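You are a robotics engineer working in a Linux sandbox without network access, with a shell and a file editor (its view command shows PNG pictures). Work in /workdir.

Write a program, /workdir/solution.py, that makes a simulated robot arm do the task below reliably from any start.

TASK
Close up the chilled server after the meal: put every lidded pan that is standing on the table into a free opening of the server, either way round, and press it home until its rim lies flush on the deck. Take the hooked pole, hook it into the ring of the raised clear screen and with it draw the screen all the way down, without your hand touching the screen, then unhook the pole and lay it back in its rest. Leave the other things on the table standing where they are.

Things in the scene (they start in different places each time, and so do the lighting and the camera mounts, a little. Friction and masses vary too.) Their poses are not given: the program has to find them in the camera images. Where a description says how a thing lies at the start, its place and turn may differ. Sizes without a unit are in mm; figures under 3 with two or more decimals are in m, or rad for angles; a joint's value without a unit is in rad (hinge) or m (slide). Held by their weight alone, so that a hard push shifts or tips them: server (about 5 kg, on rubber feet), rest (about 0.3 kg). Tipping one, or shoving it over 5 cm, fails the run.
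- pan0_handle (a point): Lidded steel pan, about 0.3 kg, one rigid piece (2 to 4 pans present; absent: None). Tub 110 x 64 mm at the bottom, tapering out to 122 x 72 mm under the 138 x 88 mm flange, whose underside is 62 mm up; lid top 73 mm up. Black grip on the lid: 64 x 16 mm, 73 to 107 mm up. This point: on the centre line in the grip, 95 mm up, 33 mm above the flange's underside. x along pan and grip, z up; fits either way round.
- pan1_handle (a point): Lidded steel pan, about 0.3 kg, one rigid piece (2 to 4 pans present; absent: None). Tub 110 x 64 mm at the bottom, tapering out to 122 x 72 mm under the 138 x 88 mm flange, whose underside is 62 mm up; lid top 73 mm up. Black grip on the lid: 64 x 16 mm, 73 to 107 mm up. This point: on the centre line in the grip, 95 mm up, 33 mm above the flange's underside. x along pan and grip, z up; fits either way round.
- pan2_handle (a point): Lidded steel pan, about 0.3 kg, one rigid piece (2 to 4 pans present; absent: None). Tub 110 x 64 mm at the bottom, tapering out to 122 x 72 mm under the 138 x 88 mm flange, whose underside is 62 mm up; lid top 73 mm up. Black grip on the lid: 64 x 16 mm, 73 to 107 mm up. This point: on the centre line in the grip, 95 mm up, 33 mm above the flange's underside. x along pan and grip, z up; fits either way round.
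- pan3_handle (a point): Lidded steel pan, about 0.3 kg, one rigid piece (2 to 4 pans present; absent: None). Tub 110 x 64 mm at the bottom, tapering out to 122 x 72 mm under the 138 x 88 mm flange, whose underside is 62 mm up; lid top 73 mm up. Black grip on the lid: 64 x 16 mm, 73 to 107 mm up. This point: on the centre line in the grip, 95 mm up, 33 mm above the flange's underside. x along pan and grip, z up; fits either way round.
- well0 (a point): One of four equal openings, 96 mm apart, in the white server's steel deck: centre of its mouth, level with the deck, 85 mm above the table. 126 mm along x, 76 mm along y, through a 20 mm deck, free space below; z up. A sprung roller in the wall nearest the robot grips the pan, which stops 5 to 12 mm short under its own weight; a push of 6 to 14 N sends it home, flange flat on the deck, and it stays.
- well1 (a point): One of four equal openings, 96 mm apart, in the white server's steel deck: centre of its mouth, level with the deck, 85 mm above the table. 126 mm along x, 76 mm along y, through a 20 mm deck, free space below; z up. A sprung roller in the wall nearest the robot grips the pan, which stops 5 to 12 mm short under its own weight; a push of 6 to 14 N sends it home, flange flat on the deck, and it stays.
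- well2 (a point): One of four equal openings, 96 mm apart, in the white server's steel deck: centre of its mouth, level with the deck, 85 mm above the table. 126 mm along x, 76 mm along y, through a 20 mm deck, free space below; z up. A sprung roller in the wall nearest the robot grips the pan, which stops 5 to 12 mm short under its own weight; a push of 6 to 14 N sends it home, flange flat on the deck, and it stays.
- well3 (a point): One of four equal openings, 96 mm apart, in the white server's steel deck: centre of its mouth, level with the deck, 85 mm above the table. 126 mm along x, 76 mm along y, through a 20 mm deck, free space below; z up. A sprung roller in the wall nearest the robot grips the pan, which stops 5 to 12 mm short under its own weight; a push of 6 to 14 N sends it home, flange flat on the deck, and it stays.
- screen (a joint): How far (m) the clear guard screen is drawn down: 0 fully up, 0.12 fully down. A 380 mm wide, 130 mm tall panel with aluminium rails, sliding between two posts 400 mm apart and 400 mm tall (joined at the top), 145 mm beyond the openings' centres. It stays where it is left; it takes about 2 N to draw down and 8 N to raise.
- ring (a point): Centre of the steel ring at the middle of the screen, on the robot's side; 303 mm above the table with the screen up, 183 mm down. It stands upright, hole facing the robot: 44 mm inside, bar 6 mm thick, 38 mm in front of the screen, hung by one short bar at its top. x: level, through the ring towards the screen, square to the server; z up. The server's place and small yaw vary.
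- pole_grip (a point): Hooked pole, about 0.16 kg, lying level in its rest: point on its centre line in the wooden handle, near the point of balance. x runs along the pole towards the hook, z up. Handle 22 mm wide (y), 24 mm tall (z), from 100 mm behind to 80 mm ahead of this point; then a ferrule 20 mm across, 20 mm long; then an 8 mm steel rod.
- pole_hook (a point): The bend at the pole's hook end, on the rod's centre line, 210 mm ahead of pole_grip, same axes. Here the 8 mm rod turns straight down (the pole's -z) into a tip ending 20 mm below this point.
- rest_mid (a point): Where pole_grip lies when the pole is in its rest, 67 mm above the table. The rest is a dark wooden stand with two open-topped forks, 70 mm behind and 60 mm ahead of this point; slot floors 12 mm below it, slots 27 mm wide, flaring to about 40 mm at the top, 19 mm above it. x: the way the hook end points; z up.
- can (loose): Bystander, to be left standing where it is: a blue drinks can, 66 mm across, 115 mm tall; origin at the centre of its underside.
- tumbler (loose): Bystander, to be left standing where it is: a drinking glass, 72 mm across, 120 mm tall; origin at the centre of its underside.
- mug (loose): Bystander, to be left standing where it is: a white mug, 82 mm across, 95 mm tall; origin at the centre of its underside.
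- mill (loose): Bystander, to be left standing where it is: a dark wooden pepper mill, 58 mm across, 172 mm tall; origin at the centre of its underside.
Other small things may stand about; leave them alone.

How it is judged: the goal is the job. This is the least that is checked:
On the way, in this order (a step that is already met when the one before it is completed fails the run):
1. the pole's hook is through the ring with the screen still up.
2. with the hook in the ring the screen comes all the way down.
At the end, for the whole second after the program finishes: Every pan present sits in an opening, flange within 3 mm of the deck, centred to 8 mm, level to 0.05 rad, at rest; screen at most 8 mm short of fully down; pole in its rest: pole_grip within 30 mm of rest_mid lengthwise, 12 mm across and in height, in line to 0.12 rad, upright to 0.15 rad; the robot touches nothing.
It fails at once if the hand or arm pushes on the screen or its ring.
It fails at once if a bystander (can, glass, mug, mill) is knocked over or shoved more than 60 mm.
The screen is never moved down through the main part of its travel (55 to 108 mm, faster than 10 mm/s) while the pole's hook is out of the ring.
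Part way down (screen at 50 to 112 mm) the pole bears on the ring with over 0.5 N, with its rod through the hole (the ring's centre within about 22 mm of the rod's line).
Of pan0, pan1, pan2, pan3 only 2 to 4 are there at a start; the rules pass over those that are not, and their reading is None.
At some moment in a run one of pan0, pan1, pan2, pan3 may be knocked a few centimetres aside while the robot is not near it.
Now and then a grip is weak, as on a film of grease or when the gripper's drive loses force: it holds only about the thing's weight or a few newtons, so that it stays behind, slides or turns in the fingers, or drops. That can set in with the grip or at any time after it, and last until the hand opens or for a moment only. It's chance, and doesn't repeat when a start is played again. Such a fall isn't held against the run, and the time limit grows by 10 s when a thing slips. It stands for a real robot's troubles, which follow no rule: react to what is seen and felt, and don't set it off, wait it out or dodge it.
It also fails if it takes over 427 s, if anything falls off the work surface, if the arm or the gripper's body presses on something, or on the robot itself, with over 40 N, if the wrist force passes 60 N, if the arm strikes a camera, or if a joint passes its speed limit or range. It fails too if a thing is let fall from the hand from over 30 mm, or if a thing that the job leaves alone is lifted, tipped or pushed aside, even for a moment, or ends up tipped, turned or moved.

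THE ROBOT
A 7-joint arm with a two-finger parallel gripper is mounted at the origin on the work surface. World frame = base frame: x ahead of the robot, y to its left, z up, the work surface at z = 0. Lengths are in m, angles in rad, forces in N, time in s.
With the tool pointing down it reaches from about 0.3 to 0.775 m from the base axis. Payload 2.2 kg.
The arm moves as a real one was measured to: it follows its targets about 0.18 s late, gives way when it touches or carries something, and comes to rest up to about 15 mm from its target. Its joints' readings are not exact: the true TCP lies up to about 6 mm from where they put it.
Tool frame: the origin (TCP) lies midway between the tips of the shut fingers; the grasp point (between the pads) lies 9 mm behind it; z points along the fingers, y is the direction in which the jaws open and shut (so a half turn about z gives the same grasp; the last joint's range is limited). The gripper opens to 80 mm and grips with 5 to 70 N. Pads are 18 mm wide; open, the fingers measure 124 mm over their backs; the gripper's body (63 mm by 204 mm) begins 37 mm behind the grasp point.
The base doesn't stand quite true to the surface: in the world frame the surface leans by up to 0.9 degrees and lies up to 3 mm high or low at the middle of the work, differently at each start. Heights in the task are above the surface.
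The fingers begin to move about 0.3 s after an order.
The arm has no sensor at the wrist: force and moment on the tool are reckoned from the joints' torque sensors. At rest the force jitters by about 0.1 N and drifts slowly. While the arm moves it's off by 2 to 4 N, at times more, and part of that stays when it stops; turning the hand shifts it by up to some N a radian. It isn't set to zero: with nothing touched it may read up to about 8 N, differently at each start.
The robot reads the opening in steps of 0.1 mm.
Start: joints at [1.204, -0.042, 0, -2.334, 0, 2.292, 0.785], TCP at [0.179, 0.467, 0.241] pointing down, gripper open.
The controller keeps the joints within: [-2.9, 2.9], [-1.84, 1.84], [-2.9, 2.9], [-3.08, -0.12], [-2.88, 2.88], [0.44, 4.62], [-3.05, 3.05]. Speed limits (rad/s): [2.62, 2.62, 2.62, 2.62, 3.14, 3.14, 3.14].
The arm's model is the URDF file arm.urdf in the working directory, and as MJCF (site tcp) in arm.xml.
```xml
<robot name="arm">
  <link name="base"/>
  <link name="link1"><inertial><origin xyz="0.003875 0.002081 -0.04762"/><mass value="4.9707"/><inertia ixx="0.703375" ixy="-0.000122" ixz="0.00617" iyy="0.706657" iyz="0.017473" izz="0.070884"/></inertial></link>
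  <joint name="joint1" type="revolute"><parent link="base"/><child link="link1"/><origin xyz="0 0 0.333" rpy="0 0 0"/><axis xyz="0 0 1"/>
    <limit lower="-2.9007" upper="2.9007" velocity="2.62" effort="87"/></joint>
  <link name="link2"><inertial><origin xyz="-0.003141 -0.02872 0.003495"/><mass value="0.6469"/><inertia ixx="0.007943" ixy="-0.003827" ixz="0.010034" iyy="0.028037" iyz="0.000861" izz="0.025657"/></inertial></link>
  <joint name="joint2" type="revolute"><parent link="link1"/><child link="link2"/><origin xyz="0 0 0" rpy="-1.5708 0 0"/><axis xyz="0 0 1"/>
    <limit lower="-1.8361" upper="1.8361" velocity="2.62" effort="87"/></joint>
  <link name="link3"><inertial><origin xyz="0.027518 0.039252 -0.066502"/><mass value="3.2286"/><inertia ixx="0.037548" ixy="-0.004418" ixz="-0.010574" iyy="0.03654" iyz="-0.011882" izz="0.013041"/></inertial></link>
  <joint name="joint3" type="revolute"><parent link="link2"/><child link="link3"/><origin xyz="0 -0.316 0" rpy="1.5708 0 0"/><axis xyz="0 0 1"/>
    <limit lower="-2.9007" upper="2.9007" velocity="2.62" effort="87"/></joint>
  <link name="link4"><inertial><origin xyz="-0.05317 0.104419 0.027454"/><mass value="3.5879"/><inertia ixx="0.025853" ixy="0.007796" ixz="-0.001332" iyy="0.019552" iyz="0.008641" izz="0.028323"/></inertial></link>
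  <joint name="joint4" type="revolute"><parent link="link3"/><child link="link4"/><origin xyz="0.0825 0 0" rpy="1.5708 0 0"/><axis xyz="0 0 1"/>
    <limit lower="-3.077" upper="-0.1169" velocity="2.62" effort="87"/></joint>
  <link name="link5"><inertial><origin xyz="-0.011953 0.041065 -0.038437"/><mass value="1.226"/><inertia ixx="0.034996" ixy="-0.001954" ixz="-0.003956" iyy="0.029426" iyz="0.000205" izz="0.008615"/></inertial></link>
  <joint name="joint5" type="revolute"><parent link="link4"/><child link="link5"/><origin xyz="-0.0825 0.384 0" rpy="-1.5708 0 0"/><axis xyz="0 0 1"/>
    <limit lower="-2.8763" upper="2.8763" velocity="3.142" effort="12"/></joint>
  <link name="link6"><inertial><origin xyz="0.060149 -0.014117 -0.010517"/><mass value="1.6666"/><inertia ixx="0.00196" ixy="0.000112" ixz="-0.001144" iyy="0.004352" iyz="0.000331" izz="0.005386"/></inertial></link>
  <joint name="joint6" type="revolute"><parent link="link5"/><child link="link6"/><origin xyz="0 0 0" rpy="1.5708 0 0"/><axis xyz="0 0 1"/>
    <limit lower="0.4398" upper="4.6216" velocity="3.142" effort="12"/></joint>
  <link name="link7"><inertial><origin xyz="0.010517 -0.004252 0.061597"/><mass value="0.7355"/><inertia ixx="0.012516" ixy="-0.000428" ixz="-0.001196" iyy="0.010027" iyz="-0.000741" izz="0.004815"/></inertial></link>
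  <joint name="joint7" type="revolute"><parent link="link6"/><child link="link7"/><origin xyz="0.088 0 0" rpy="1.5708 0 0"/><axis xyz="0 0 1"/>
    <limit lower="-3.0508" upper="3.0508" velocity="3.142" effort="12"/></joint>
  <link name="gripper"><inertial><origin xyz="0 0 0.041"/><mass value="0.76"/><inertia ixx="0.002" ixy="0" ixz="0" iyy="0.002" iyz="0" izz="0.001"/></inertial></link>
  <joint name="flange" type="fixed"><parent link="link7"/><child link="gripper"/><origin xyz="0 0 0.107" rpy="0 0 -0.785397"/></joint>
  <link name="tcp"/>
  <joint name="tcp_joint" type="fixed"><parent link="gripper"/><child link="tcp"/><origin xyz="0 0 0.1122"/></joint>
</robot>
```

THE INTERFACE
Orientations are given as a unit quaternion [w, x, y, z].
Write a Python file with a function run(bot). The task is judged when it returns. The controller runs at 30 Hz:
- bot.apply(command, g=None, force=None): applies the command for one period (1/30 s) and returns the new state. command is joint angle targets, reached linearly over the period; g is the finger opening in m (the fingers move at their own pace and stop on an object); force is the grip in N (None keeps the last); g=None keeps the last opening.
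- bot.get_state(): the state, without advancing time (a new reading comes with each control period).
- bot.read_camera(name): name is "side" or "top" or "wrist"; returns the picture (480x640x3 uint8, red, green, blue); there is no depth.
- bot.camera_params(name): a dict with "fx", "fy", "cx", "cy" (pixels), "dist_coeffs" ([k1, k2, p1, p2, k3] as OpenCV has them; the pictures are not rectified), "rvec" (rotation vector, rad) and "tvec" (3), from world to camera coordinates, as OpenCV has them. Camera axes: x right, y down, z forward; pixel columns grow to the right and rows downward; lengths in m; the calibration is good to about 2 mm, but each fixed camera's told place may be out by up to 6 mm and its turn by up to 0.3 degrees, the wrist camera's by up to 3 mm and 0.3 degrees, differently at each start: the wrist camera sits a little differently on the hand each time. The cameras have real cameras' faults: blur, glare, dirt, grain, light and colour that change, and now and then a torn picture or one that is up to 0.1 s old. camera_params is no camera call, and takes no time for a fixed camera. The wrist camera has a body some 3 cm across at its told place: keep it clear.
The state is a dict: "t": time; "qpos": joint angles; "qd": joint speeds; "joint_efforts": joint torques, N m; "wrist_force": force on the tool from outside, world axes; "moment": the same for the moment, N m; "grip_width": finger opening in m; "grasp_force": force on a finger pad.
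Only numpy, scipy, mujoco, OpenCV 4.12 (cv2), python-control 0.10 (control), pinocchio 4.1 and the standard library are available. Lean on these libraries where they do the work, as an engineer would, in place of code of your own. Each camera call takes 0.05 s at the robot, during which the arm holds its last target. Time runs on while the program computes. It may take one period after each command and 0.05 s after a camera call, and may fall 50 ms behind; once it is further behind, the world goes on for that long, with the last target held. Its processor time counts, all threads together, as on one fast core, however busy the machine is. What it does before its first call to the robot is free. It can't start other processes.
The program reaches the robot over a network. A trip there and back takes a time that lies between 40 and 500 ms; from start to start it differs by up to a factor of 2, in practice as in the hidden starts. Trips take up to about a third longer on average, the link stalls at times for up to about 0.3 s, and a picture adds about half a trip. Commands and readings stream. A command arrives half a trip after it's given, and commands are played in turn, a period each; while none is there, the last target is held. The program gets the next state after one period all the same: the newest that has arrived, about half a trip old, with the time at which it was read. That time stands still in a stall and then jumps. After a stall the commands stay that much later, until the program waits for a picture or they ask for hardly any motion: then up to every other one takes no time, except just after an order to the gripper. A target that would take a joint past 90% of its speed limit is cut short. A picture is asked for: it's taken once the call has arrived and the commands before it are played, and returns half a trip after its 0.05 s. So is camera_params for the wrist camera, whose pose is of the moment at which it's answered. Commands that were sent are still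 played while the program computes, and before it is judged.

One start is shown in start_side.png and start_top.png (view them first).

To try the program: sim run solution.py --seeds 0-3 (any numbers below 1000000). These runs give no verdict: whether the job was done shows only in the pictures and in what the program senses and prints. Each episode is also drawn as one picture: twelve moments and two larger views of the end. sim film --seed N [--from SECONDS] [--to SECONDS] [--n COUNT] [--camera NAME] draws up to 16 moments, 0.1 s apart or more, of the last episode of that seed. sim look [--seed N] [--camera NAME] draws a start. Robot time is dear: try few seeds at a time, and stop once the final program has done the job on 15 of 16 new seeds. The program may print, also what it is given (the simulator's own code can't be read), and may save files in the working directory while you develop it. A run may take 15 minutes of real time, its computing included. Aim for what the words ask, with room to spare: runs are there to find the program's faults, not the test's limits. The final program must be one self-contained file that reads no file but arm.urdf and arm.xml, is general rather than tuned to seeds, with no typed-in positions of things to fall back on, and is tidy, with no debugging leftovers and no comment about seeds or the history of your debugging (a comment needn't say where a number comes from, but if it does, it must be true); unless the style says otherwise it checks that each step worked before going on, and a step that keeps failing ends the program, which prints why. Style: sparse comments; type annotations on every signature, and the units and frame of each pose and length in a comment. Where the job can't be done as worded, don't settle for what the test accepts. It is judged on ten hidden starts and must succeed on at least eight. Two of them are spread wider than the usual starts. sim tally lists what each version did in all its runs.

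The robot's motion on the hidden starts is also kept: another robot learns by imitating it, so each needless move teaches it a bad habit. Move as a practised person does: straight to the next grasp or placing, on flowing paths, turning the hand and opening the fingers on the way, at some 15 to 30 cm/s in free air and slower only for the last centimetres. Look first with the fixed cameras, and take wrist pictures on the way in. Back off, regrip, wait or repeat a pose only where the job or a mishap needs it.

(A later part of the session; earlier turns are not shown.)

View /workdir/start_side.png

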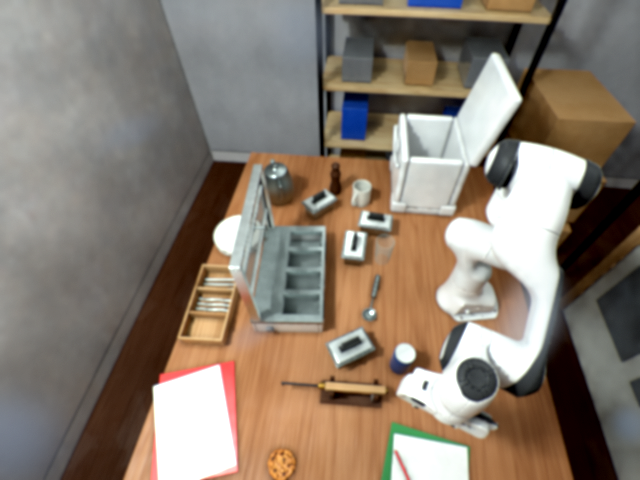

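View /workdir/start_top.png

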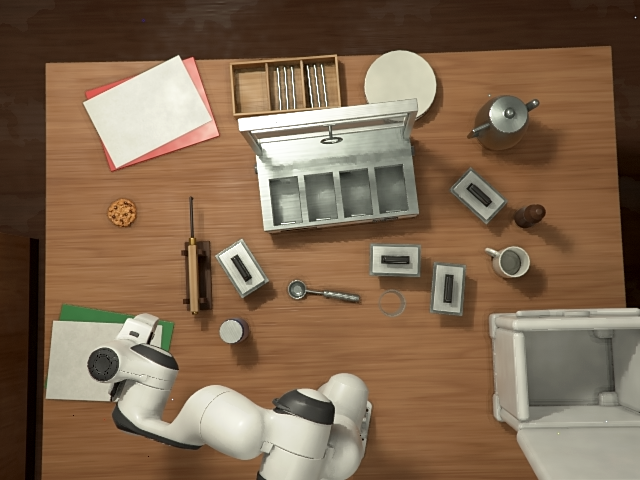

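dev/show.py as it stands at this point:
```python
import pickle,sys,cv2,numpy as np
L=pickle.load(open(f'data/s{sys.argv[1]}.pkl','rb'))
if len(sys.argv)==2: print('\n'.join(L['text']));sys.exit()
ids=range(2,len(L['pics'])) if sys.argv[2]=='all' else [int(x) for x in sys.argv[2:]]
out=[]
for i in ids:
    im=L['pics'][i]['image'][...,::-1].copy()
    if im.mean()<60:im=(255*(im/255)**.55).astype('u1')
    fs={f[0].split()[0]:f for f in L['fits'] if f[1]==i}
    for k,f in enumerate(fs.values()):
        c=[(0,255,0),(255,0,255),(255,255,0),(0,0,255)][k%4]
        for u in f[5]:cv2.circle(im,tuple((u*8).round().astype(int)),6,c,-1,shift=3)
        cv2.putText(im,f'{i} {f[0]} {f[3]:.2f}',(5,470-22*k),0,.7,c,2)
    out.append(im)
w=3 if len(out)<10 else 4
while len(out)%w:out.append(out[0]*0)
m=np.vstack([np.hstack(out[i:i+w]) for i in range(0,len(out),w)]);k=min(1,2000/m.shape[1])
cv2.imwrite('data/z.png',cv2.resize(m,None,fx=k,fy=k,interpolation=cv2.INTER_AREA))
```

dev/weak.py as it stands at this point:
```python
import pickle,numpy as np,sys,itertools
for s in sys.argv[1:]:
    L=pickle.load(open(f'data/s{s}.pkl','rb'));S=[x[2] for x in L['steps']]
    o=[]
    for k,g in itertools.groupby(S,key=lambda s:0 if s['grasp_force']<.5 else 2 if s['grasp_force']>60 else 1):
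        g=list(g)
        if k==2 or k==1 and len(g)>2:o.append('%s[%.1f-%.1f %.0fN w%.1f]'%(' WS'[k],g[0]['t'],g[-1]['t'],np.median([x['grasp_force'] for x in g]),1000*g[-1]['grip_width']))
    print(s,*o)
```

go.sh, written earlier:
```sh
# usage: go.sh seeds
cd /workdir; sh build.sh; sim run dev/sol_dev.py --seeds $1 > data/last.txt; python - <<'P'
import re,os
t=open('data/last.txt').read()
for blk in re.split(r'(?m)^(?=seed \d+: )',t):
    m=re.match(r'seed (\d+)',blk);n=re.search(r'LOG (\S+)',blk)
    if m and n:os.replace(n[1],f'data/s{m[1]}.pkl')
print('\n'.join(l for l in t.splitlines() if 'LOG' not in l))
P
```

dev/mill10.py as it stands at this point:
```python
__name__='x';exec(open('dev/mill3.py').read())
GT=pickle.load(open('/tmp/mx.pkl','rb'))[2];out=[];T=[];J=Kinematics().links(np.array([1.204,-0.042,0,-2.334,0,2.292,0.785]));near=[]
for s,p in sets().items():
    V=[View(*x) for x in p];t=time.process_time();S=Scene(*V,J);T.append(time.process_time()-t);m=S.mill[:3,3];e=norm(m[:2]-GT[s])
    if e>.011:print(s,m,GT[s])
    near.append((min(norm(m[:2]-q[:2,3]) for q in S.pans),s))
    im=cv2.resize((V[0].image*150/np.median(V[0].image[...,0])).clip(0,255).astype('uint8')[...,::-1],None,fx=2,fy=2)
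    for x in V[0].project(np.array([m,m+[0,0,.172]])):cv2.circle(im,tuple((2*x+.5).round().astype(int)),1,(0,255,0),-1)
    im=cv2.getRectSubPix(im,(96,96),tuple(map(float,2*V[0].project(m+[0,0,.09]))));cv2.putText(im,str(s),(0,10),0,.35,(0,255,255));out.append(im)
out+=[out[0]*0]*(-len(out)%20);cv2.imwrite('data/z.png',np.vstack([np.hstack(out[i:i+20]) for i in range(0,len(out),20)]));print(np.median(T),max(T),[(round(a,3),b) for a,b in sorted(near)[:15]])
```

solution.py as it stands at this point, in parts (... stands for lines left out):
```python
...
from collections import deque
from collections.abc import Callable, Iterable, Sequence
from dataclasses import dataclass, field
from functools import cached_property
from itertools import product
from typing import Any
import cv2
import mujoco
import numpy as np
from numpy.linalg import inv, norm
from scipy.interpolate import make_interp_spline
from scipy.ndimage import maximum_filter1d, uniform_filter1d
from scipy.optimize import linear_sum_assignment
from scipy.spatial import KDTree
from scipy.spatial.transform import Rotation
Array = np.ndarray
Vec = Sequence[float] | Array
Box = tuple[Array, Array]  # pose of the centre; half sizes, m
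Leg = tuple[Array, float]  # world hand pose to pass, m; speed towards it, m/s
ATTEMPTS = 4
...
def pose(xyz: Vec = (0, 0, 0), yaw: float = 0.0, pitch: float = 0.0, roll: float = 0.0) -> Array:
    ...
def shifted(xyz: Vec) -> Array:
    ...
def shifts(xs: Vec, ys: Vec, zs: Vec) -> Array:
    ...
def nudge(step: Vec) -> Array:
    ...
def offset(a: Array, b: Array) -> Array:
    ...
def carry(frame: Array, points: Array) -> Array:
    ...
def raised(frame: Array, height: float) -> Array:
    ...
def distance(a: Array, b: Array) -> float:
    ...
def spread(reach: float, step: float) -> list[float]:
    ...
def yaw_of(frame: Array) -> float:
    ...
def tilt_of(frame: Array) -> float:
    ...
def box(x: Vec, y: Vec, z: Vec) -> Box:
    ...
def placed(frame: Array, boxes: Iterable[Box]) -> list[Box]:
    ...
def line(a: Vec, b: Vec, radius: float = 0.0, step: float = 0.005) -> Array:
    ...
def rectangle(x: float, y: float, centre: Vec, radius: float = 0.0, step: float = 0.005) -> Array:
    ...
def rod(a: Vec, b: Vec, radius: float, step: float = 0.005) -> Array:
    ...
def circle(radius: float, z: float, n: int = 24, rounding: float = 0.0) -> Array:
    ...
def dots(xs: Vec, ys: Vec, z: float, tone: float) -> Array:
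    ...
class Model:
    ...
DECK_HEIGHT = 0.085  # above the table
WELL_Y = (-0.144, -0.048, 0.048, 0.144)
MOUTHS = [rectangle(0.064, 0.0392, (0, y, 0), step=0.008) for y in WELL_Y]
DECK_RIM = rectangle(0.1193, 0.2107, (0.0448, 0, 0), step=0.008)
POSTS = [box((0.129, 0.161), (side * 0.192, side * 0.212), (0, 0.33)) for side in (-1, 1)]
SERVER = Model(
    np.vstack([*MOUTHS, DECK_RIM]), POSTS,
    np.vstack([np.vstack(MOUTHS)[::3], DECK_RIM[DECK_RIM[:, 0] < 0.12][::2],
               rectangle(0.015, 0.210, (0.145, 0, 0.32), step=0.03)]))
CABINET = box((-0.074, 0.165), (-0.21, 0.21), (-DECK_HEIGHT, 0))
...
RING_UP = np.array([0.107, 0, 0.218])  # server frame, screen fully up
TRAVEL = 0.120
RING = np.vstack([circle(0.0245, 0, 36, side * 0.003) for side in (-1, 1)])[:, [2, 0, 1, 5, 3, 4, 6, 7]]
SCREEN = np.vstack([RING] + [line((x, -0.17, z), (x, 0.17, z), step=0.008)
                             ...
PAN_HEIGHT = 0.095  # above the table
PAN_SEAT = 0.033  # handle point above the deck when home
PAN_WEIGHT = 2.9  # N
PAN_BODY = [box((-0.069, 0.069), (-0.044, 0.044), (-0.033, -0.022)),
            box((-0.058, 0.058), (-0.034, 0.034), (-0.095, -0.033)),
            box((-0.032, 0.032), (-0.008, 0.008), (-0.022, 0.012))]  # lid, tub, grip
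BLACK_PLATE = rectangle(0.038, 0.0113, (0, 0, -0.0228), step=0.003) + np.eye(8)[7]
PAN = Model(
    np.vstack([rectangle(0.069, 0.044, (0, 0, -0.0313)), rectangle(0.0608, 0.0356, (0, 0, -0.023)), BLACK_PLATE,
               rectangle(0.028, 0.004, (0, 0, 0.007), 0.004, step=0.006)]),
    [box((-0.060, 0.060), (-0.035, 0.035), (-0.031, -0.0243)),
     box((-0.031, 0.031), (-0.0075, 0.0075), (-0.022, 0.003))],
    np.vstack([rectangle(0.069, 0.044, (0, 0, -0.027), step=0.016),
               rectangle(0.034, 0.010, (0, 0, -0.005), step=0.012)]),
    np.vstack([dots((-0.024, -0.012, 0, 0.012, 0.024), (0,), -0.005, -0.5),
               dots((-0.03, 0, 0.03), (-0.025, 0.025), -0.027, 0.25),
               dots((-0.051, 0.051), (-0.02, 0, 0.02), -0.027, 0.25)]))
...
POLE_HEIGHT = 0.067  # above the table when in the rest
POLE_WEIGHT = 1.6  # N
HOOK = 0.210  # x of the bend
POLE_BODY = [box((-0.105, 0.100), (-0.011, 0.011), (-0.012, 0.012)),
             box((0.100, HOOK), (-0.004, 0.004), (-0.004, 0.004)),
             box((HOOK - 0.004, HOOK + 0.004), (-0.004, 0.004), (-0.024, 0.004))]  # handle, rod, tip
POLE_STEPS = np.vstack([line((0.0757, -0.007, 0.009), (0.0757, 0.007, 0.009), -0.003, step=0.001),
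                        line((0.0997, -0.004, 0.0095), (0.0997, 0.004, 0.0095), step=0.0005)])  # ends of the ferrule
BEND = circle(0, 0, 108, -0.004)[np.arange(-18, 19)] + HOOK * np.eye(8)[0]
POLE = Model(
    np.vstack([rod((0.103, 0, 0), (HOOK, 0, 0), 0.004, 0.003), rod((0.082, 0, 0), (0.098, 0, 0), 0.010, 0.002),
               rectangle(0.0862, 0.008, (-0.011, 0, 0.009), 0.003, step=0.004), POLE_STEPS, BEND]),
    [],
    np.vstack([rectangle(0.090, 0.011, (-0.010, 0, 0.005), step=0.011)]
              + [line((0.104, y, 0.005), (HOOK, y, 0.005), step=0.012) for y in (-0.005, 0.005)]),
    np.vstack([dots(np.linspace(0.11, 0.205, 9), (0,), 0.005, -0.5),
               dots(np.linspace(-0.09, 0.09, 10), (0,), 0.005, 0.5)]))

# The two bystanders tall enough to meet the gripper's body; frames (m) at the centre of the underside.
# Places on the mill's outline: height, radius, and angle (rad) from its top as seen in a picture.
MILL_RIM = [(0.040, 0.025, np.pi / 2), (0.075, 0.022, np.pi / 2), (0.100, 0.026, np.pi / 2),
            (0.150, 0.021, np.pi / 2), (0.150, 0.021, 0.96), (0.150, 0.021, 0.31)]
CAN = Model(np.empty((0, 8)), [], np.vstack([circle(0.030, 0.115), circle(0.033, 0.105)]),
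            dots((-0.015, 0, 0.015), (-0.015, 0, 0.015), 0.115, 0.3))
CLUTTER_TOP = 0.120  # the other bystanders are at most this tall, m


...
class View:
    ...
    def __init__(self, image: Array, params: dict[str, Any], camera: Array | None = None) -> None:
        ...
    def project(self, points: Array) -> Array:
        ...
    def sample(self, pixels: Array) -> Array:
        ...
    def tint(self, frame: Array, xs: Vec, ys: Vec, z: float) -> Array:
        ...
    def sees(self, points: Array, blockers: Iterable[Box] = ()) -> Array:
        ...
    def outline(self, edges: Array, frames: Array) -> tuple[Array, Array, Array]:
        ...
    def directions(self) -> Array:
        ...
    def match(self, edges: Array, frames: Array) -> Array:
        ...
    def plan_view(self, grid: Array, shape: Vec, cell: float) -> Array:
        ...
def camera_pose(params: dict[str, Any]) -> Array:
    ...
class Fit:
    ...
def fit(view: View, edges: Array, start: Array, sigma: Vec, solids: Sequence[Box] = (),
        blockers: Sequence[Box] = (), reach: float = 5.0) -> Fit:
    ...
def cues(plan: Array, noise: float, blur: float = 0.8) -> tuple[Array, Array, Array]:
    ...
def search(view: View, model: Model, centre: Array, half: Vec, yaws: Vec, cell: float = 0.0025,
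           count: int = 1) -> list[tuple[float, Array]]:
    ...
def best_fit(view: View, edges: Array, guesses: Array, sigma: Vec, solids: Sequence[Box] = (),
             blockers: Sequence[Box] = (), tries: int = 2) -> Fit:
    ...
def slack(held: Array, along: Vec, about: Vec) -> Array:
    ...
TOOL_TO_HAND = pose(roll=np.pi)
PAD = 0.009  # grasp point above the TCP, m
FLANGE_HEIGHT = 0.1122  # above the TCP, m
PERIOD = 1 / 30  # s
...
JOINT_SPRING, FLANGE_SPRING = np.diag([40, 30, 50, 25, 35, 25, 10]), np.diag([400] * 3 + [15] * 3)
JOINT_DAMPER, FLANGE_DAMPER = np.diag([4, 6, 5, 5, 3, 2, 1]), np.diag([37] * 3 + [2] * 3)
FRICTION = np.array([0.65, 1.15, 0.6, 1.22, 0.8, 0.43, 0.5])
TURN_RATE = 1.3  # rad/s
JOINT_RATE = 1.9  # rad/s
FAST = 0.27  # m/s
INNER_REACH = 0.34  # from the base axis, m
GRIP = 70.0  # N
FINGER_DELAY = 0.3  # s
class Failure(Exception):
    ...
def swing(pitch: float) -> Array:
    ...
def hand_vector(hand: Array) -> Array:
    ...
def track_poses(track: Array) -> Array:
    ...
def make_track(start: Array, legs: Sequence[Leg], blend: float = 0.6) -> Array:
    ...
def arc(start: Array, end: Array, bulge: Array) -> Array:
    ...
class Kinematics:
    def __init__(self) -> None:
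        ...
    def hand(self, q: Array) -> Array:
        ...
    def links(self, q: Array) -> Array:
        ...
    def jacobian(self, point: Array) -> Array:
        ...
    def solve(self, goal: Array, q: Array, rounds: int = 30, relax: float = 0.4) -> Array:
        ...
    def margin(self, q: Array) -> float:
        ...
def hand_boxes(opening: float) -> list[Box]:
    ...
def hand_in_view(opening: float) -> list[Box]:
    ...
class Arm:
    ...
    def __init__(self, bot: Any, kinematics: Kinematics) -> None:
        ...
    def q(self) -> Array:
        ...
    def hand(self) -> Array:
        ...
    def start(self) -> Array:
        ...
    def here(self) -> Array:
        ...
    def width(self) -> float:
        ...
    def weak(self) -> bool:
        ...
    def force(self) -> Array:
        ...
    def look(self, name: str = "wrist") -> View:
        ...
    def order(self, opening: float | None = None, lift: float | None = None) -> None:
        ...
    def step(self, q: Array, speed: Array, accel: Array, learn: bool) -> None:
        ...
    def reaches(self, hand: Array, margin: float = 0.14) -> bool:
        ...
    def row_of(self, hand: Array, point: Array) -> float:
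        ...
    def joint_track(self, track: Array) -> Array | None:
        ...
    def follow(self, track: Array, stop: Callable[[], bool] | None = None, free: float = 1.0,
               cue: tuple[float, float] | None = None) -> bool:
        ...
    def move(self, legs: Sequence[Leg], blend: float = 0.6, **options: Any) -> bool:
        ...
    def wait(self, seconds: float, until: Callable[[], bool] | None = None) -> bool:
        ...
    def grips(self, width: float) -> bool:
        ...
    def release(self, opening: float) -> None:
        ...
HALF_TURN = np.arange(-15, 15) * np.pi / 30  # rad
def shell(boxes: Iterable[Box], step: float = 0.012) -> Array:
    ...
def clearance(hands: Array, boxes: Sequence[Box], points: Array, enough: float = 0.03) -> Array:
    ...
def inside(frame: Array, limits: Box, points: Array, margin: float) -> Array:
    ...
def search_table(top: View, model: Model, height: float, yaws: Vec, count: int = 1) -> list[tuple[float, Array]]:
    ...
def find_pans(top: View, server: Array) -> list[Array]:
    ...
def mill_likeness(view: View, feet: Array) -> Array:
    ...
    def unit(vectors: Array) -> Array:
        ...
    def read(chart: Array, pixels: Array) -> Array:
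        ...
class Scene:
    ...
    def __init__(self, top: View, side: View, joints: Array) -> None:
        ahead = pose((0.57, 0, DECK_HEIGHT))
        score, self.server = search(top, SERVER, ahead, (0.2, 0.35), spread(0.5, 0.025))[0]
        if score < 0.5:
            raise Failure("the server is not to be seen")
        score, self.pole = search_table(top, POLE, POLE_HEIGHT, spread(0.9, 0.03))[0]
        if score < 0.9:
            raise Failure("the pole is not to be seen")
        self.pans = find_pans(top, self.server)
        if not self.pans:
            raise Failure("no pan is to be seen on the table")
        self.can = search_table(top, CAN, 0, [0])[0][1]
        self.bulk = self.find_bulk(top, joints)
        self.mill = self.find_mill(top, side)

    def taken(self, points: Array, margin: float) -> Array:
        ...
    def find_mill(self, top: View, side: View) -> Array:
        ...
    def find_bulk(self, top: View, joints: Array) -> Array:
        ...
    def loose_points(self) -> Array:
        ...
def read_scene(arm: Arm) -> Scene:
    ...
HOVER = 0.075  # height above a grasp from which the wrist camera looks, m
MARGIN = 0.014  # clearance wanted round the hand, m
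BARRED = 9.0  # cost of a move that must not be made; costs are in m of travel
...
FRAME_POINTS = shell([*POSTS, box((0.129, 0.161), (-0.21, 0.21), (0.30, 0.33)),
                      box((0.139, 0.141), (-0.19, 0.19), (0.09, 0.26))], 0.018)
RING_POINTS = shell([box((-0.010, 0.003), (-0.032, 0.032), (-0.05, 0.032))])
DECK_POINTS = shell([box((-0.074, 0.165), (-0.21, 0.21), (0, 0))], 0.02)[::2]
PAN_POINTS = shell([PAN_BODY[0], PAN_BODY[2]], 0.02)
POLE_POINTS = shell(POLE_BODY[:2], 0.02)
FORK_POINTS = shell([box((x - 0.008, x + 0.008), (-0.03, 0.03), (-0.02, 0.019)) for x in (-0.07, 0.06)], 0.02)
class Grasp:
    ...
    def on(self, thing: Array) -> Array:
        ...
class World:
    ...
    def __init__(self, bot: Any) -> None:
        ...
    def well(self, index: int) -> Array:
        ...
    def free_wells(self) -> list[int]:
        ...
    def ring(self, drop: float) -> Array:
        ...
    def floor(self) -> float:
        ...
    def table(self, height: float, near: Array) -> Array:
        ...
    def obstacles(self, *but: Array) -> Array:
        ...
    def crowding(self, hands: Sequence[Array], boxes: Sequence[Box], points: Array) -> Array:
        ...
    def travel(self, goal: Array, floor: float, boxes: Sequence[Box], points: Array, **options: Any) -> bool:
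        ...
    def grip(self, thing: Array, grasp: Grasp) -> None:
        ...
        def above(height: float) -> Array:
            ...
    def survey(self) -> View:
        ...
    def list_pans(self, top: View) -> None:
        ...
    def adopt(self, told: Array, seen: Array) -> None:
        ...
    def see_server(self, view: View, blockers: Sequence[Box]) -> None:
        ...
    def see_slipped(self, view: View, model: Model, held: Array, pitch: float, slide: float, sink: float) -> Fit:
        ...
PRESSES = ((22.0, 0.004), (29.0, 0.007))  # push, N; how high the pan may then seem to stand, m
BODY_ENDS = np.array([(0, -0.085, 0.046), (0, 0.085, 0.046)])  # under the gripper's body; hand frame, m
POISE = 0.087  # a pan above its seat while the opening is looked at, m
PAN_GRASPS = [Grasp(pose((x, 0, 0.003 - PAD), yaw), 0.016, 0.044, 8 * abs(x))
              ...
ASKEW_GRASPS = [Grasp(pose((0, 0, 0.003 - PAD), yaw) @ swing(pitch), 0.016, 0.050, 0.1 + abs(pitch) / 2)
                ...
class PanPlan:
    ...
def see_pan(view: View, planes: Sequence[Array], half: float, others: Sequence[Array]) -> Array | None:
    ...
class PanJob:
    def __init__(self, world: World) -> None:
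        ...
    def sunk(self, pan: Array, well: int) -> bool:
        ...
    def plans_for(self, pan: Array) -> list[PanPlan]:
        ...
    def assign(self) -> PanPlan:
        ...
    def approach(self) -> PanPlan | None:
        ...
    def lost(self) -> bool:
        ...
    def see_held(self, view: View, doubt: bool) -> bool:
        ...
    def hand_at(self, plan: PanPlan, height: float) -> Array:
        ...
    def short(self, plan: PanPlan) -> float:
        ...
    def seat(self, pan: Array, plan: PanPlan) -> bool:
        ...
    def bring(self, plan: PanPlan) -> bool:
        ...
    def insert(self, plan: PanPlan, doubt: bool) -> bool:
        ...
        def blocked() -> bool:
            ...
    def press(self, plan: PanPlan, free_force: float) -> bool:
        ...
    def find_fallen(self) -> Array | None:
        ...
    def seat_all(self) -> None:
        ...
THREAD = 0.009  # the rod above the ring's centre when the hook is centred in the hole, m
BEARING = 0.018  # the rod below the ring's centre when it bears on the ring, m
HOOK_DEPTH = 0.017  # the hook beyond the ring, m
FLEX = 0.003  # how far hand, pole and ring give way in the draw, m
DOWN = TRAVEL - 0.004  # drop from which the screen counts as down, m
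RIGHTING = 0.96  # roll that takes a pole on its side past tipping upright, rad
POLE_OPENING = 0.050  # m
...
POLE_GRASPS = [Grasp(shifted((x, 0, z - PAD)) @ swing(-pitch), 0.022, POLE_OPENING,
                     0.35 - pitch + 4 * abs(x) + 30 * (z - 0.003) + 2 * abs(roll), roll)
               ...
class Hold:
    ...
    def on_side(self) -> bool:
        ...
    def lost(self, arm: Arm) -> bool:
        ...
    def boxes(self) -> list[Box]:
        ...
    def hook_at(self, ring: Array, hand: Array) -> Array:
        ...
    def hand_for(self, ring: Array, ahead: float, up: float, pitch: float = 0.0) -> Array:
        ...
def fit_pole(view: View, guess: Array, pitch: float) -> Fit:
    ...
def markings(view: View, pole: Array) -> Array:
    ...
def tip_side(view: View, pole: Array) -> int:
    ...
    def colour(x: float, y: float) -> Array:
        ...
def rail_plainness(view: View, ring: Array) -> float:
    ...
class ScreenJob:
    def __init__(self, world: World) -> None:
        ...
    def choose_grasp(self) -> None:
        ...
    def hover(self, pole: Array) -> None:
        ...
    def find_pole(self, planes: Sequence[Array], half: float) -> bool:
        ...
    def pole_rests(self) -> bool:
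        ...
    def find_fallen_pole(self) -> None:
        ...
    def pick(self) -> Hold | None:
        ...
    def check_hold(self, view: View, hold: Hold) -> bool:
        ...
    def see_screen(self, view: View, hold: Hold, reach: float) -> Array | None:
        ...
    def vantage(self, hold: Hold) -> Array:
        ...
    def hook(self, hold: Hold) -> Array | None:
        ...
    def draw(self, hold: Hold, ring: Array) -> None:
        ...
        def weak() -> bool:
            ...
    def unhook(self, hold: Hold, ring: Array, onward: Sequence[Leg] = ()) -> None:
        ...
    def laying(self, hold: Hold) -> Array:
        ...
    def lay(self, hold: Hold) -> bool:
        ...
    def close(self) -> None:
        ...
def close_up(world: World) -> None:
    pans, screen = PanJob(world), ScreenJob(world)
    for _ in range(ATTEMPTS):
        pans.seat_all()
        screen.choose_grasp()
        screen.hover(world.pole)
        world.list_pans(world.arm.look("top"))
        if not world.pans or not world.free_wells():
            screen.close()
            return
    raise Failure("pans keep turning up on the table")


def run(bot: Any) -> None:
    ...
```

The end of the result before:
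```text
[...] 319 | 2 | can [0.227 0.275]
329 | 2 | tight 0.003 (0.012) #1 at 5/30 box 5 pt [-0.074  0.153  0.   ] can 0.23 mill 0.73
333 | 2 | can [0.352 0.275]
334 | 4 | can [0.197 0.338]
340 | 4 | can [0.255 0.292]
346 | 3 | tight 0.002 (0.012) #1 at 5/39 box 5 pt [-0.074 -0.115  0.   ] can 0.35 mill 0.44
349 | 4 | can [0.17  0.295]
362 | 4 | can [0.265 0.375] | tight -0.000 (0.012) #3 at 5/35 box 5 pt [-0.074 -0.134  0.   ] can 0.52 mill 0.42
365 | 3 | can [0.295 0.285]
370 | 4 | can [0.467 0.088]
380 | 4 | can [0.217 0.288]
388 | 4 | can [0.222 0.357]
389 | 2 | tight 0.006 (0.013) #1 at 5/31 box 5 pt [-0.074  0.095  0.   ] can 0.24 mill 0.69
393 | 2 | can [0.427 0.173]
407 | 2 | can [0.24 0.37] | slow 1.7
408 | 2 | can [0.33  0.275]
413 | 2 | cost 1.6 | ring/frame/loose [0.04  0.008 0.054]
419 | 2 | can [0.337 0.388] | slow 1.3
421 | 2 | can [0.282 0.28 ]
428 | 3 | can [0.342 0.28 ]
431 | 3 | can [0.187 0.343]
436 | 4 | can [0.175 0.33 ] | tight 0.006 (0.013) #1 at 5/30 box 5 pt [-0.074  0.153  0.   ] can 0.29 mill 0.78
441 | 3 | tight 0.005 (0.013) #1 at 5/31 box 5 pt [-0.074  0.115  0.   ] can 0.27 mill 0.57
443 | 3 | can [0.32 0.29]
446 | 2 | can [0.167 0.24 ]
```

```bash
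cd /workdir && sed -e 's/m=S.mill\[:3,3\]/m=S.can[:3,3]/; s/if e>.011:print(s,m,GT\[s\])/pass/; s/\.172/.115/' dev/mill10.py > dev/can10.py && python dev/can10.py >/dev/null; ls data/faults; sh go.sh 215,409 | tail -16; for s in 215 409; do python dev/show.py $s | grep -E 'plan|short|lost'; done; sim tally | tail -2
```

View /workdir/data/z.png

```text
seed 215: ran (59.05 s, 1.82 s of it while the program computed)
  peaks (forces smoothed over 0.04 s; joint_speed as a share of its limit): {'wrist_N': 24.76, 'joint_speed': 0.6}
  printed:
    The pole was not held firmly
    Done: pans seated, screen down, pole in its rest
seed 409: ran (46.26 s, 1.43 s of it while the program computed)
  peaks (forces smoothed over 0.04 s; joint_speed as a share of its limit): {'wrist_N': 23.26, 'joint_speed': 0.59}
  printed:
    Done: pans seated, screen down, pole in its rest
seed 215 drawn, picture: /workdir/pics/film_101_215.png
seed 409 drawn, picture: /workdir/pics/film_101_409.png
2 run
  1.68 plan 0.952 [ 0.      0.     -0.006   1.5708  0.      0.    ] 3 0
 14.54 short [ 0.0007 -0.0001  0.003 ] 0.0035495549812840552 F 29.5
 14.94 plan 0.543 [ 0.      0.     -0.006   1.5708  0.      0.    ] 0 0
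 25.71 short [0.0006 0.0005 0.0036] 0.008709318670882812 F 27.0
  1.20 plan 0.191 [ 0.     0.    -0.006  0.     0.     0.   ] 3 0
 11.65 short [-0.0013  0.0003  0.0015] 0.0012030930320908384 F 28.3
 12.07 plan 0.563 [ 0.      0.     -0.006   1.5708  0.      0.    ] 0 0
 22.34 short [0.0008 0.0008 0.001 ] 0.003581207527869348 F 26.3
version 17, dev/sol_dev.py: 2 runs, on seeds 215,409; peak wrist force 25 N, highest fall 0 mm, largest shift of a thing to be left alone 0 mm
The program as it stands hasn't run.
```

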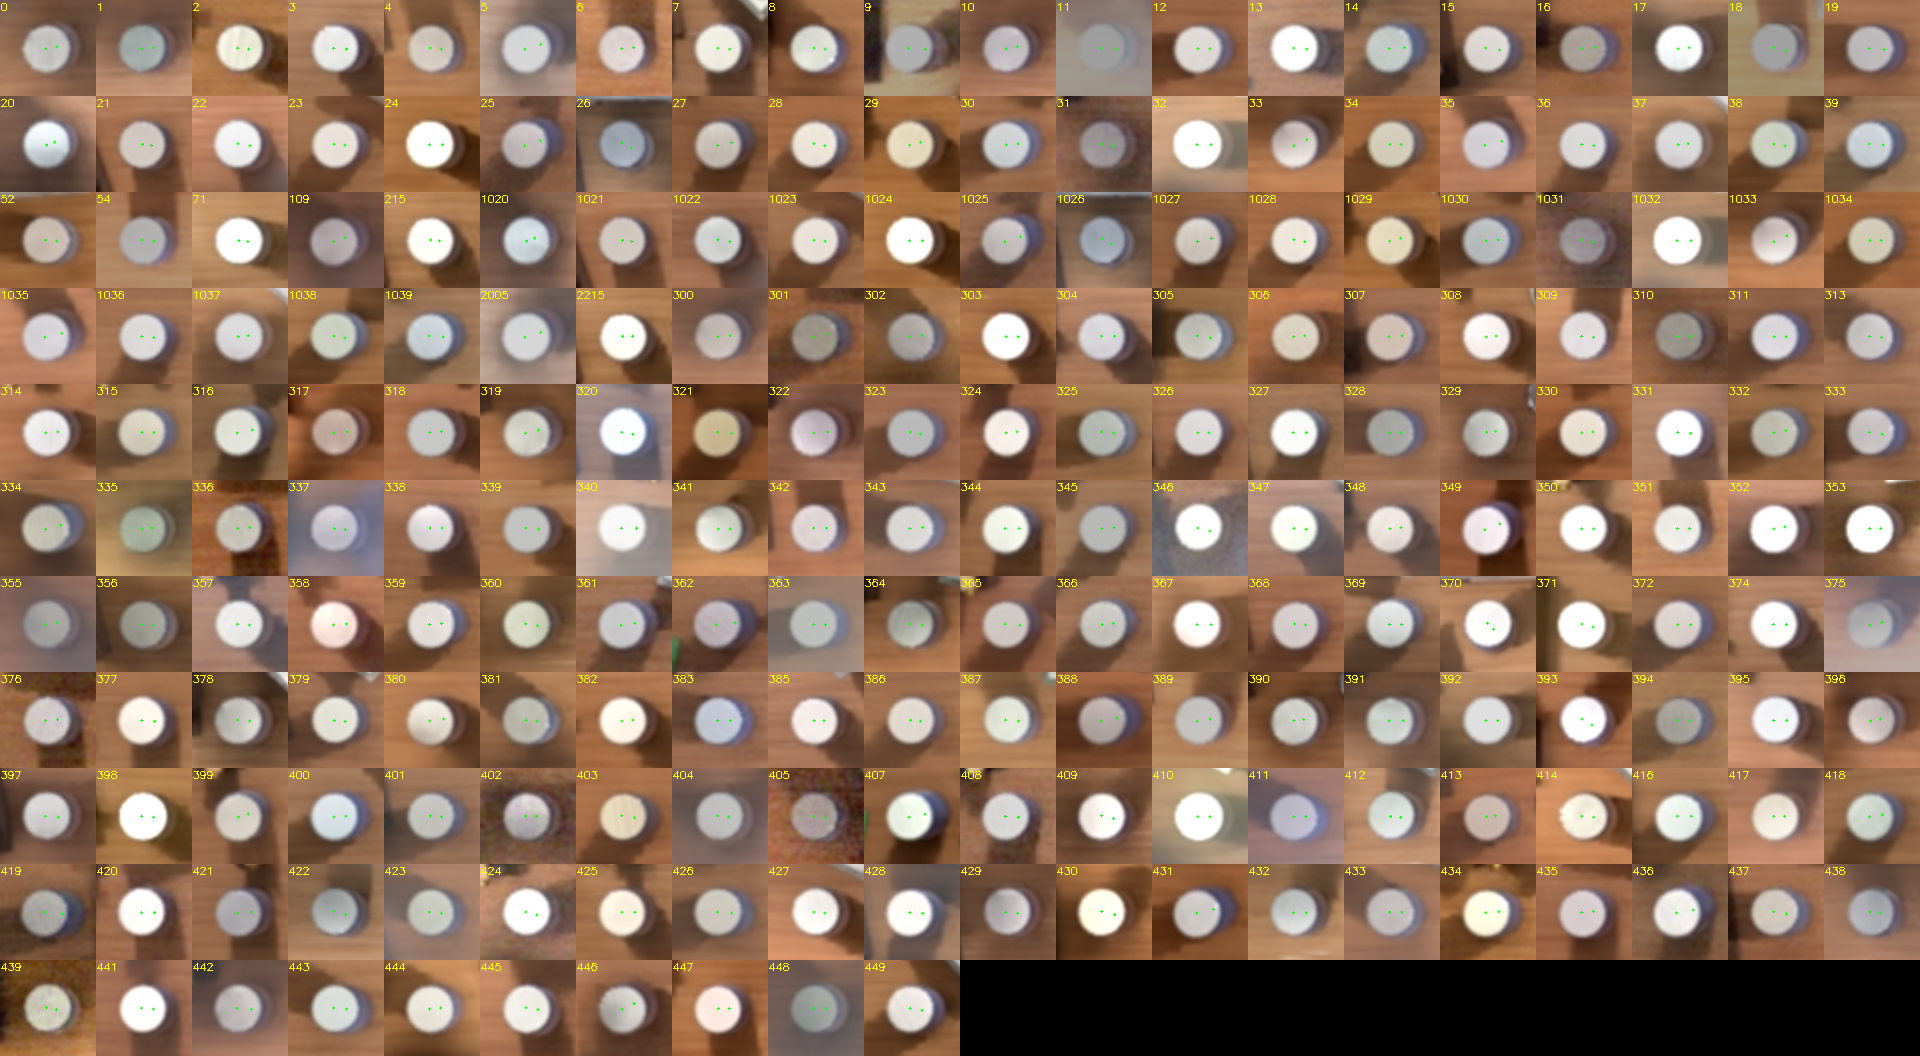

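```bash
cd /workdir && python dev/weak.py 215 409; sim tally | tail -4; sed 's/self.mill = self.find_mill(top, side)/self.mill = shifted((0.8, 0.6, 0))/; s/^        screen.choose_grasp()/        return/' solution.py > dev/blind.py; sim run dev/blind.py --seeds 215; sim tally | tail -2
```

```text
215 S[8.0-15.2 70N w63.5] S[20.4-26.3 70N w63.5] W[33.5-35.6 6N w22.0] S[40.0-55.7 70N w21.7]
409 S[6.5-12.1 70N w15.6] S[17.2-22.8 70N w63.5] S[29.3-43.4 70N w21.5]
version 15, solution.py: 16 runs, on seeds 200-215; peak wrist force 39 N, highest fall 3 mm, largest shift of a thing to be left alone 11 mm
version 16, dev/sol_dev.py: 1 runs, on seeds 215; peak wrist force 39 N, highest fall 0 mm, largest shift of a thing to be left alone 9 mm
version 17, dev/sol_dev.py: 2 runs, on seeds 215,409; peak wrist force 25 N, highest fall 0 mm, largest shift of a thing to be left alone 0 mm
The program as it stands hasn't run.
seed 215: ran (33.82 s, 1.02 s of it while the program computed)
  peaks (forces smoothed over 0.04 s; joint_speed as a share of its limit): {'wrist_N': 31.84, 'joint_speed': 0.41}
  printed:
    Something held the hand off a pan
    A pan was not held firmly
    Done: pans seated, screen down, pole in its rest
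seed 215 drawn, picture: /workdir/pics/film_102_215.png
1 run
version 18, dev/blind.py: 1 runs, on seeds 215; peak wrist force 32 N, highest fall 0 mm, largest shift of a thing to be left alone 2 mm
The program as it stands hasn't run.
```

```bash
cd /workdir && awk 'length>120' solution.py; grep -nE 'say\(|DEV|log_|[^.]log\(|seed' solution.py; python - <<'E'
import ast,re
s=open('solution.py').read();t=ast.parse(s)
for n in ast.walk(t):
    if isinstance(n,ast.FunctionDef):
        if n.returns is None or any(a.annotation is None and a.arg!='self' for a in n.args.args):print('unannotated',n.name)
names={n.name for n in ast.walk(t) if isinstance(n,(ast.FunctionDef,ast.ClassDef))}|{x.id for n in t.body if isinstance(n,ast.Assign) for x in ast.walk(n.targets[0]) if isinstance(x,ast.Name)}|{a.asname or a.name for n in t.body if isinstance(n,(ast.Import,ast.ImportFrom)) for a in n.names}
print('unused',[n for n in names if len(re.findall(r'\b'+n+r'\b',s))<2])
E
grep -n -B3 -A8 'MILL_RIM =' solution.py; md5sum solution.py; sim run solution.py --seeds 500-505 | grep -v drawn; sim tally | tail -1
```

```text
unused ['run']
215-
216-# The two bystanders tall enough to meet the gripper's body; frames (m) at the centre of the underside.
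217-# Places on the mill's outline: height, radius, and angle (rad) from its top as seen in a picture.
218:MILL_RIM = [(0.040, 0.025, np.pi / 2), (0.075, 0.022, np.pi / 2), (0.100, 0.026, np.pi / 2),
219-            (0.150, 0.021, np.pi / 2), (0.150, 0.021, 0.96), (0.150, 0.021, 0.31)]
220-CAN = Model(np.empty((0, 8)), [], np.vstack([circle(0.030, 0.115), circle(0.033, 0.105)]),
221-            dots((-0.015, 0, 0.015), (-0.015, 0, 0.015), 0.115, 0.3))
222-CLUTTER_TOP = 0.120  # the other bystanders are at most this tall, m
223-
224-
225-# ---------------------------------------------------------------- vision
226-
82d364b0cb6186323a292154a49a52cc  solution.py
seed 500: ran (66.69 s, 2.12 s of it while the program computed)
  peaks (forces smoothed over 0.04 s; joint_speed as a share of its limit): {'wrist_N': 26.83, 'joint_speed': 0.53}
  printed:
    Done: pans seated, screen down, pole in its rest
seed 501: ran (52.17 s, 1.67 s of it while the program computed)
  peaks (forces smoothed over 0.04 s; joint_speed as a share of its limit): {'wrist_N': 23.89, 'joint_speed': 0.38}
  printed:
    A pan was not held firmly
    Done: pans seated, screen down, pole in its rest
seed 502: ran (68.97 s, 2.38 s of it while the program computed)
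  peaks (forces smoothed over 0.04 s; joint_speed as a share of its limit): {'wrist_N': 23.08, 'joint_speed': 0.59}
  printed:
    Done: pans seated, screen down, pole in its rest
seed 503: ran (77.28 s, 2.06 s of it while the program computed)
  peaks (forces smoothed over 0.04 s; joint_speed as a share of its limit): {'wrist_N': 23.69, 'joint_speed': 0.53}
  printed:
    A pan was not held firmly
    A pan was not held firmly
    Done: pans seated, screen down, pole in its rest
seed 504: ran (61.51 s, 1.82 s of it while the program computed)
  peaks (forces smoothed over 0.04 s; joint_speed as a share of its limit): {'wrist_N': 24.51, 'joint_speed': 0.63}
  printed:
    The pole was not held firmly
    Done: pans seated, screen down, pole in its rest
seed 505: ran (54.03 s, 1.65 s of it while the program computed)
  peaks (forces smoothed over 0.04 s; joint_speed as a share of its limit): {'wrist_N': 24.53, 'joint_speed': 0.53}
  printed:
    Done: pans seated, screen down, pole in its rest
6 run
version 19, solution.py as it stands: 6 runs, on seeds 500-505; peak wrist force 27 N, highest fall 0 mm, largest shift of a thing to be left alone 1 mm
```

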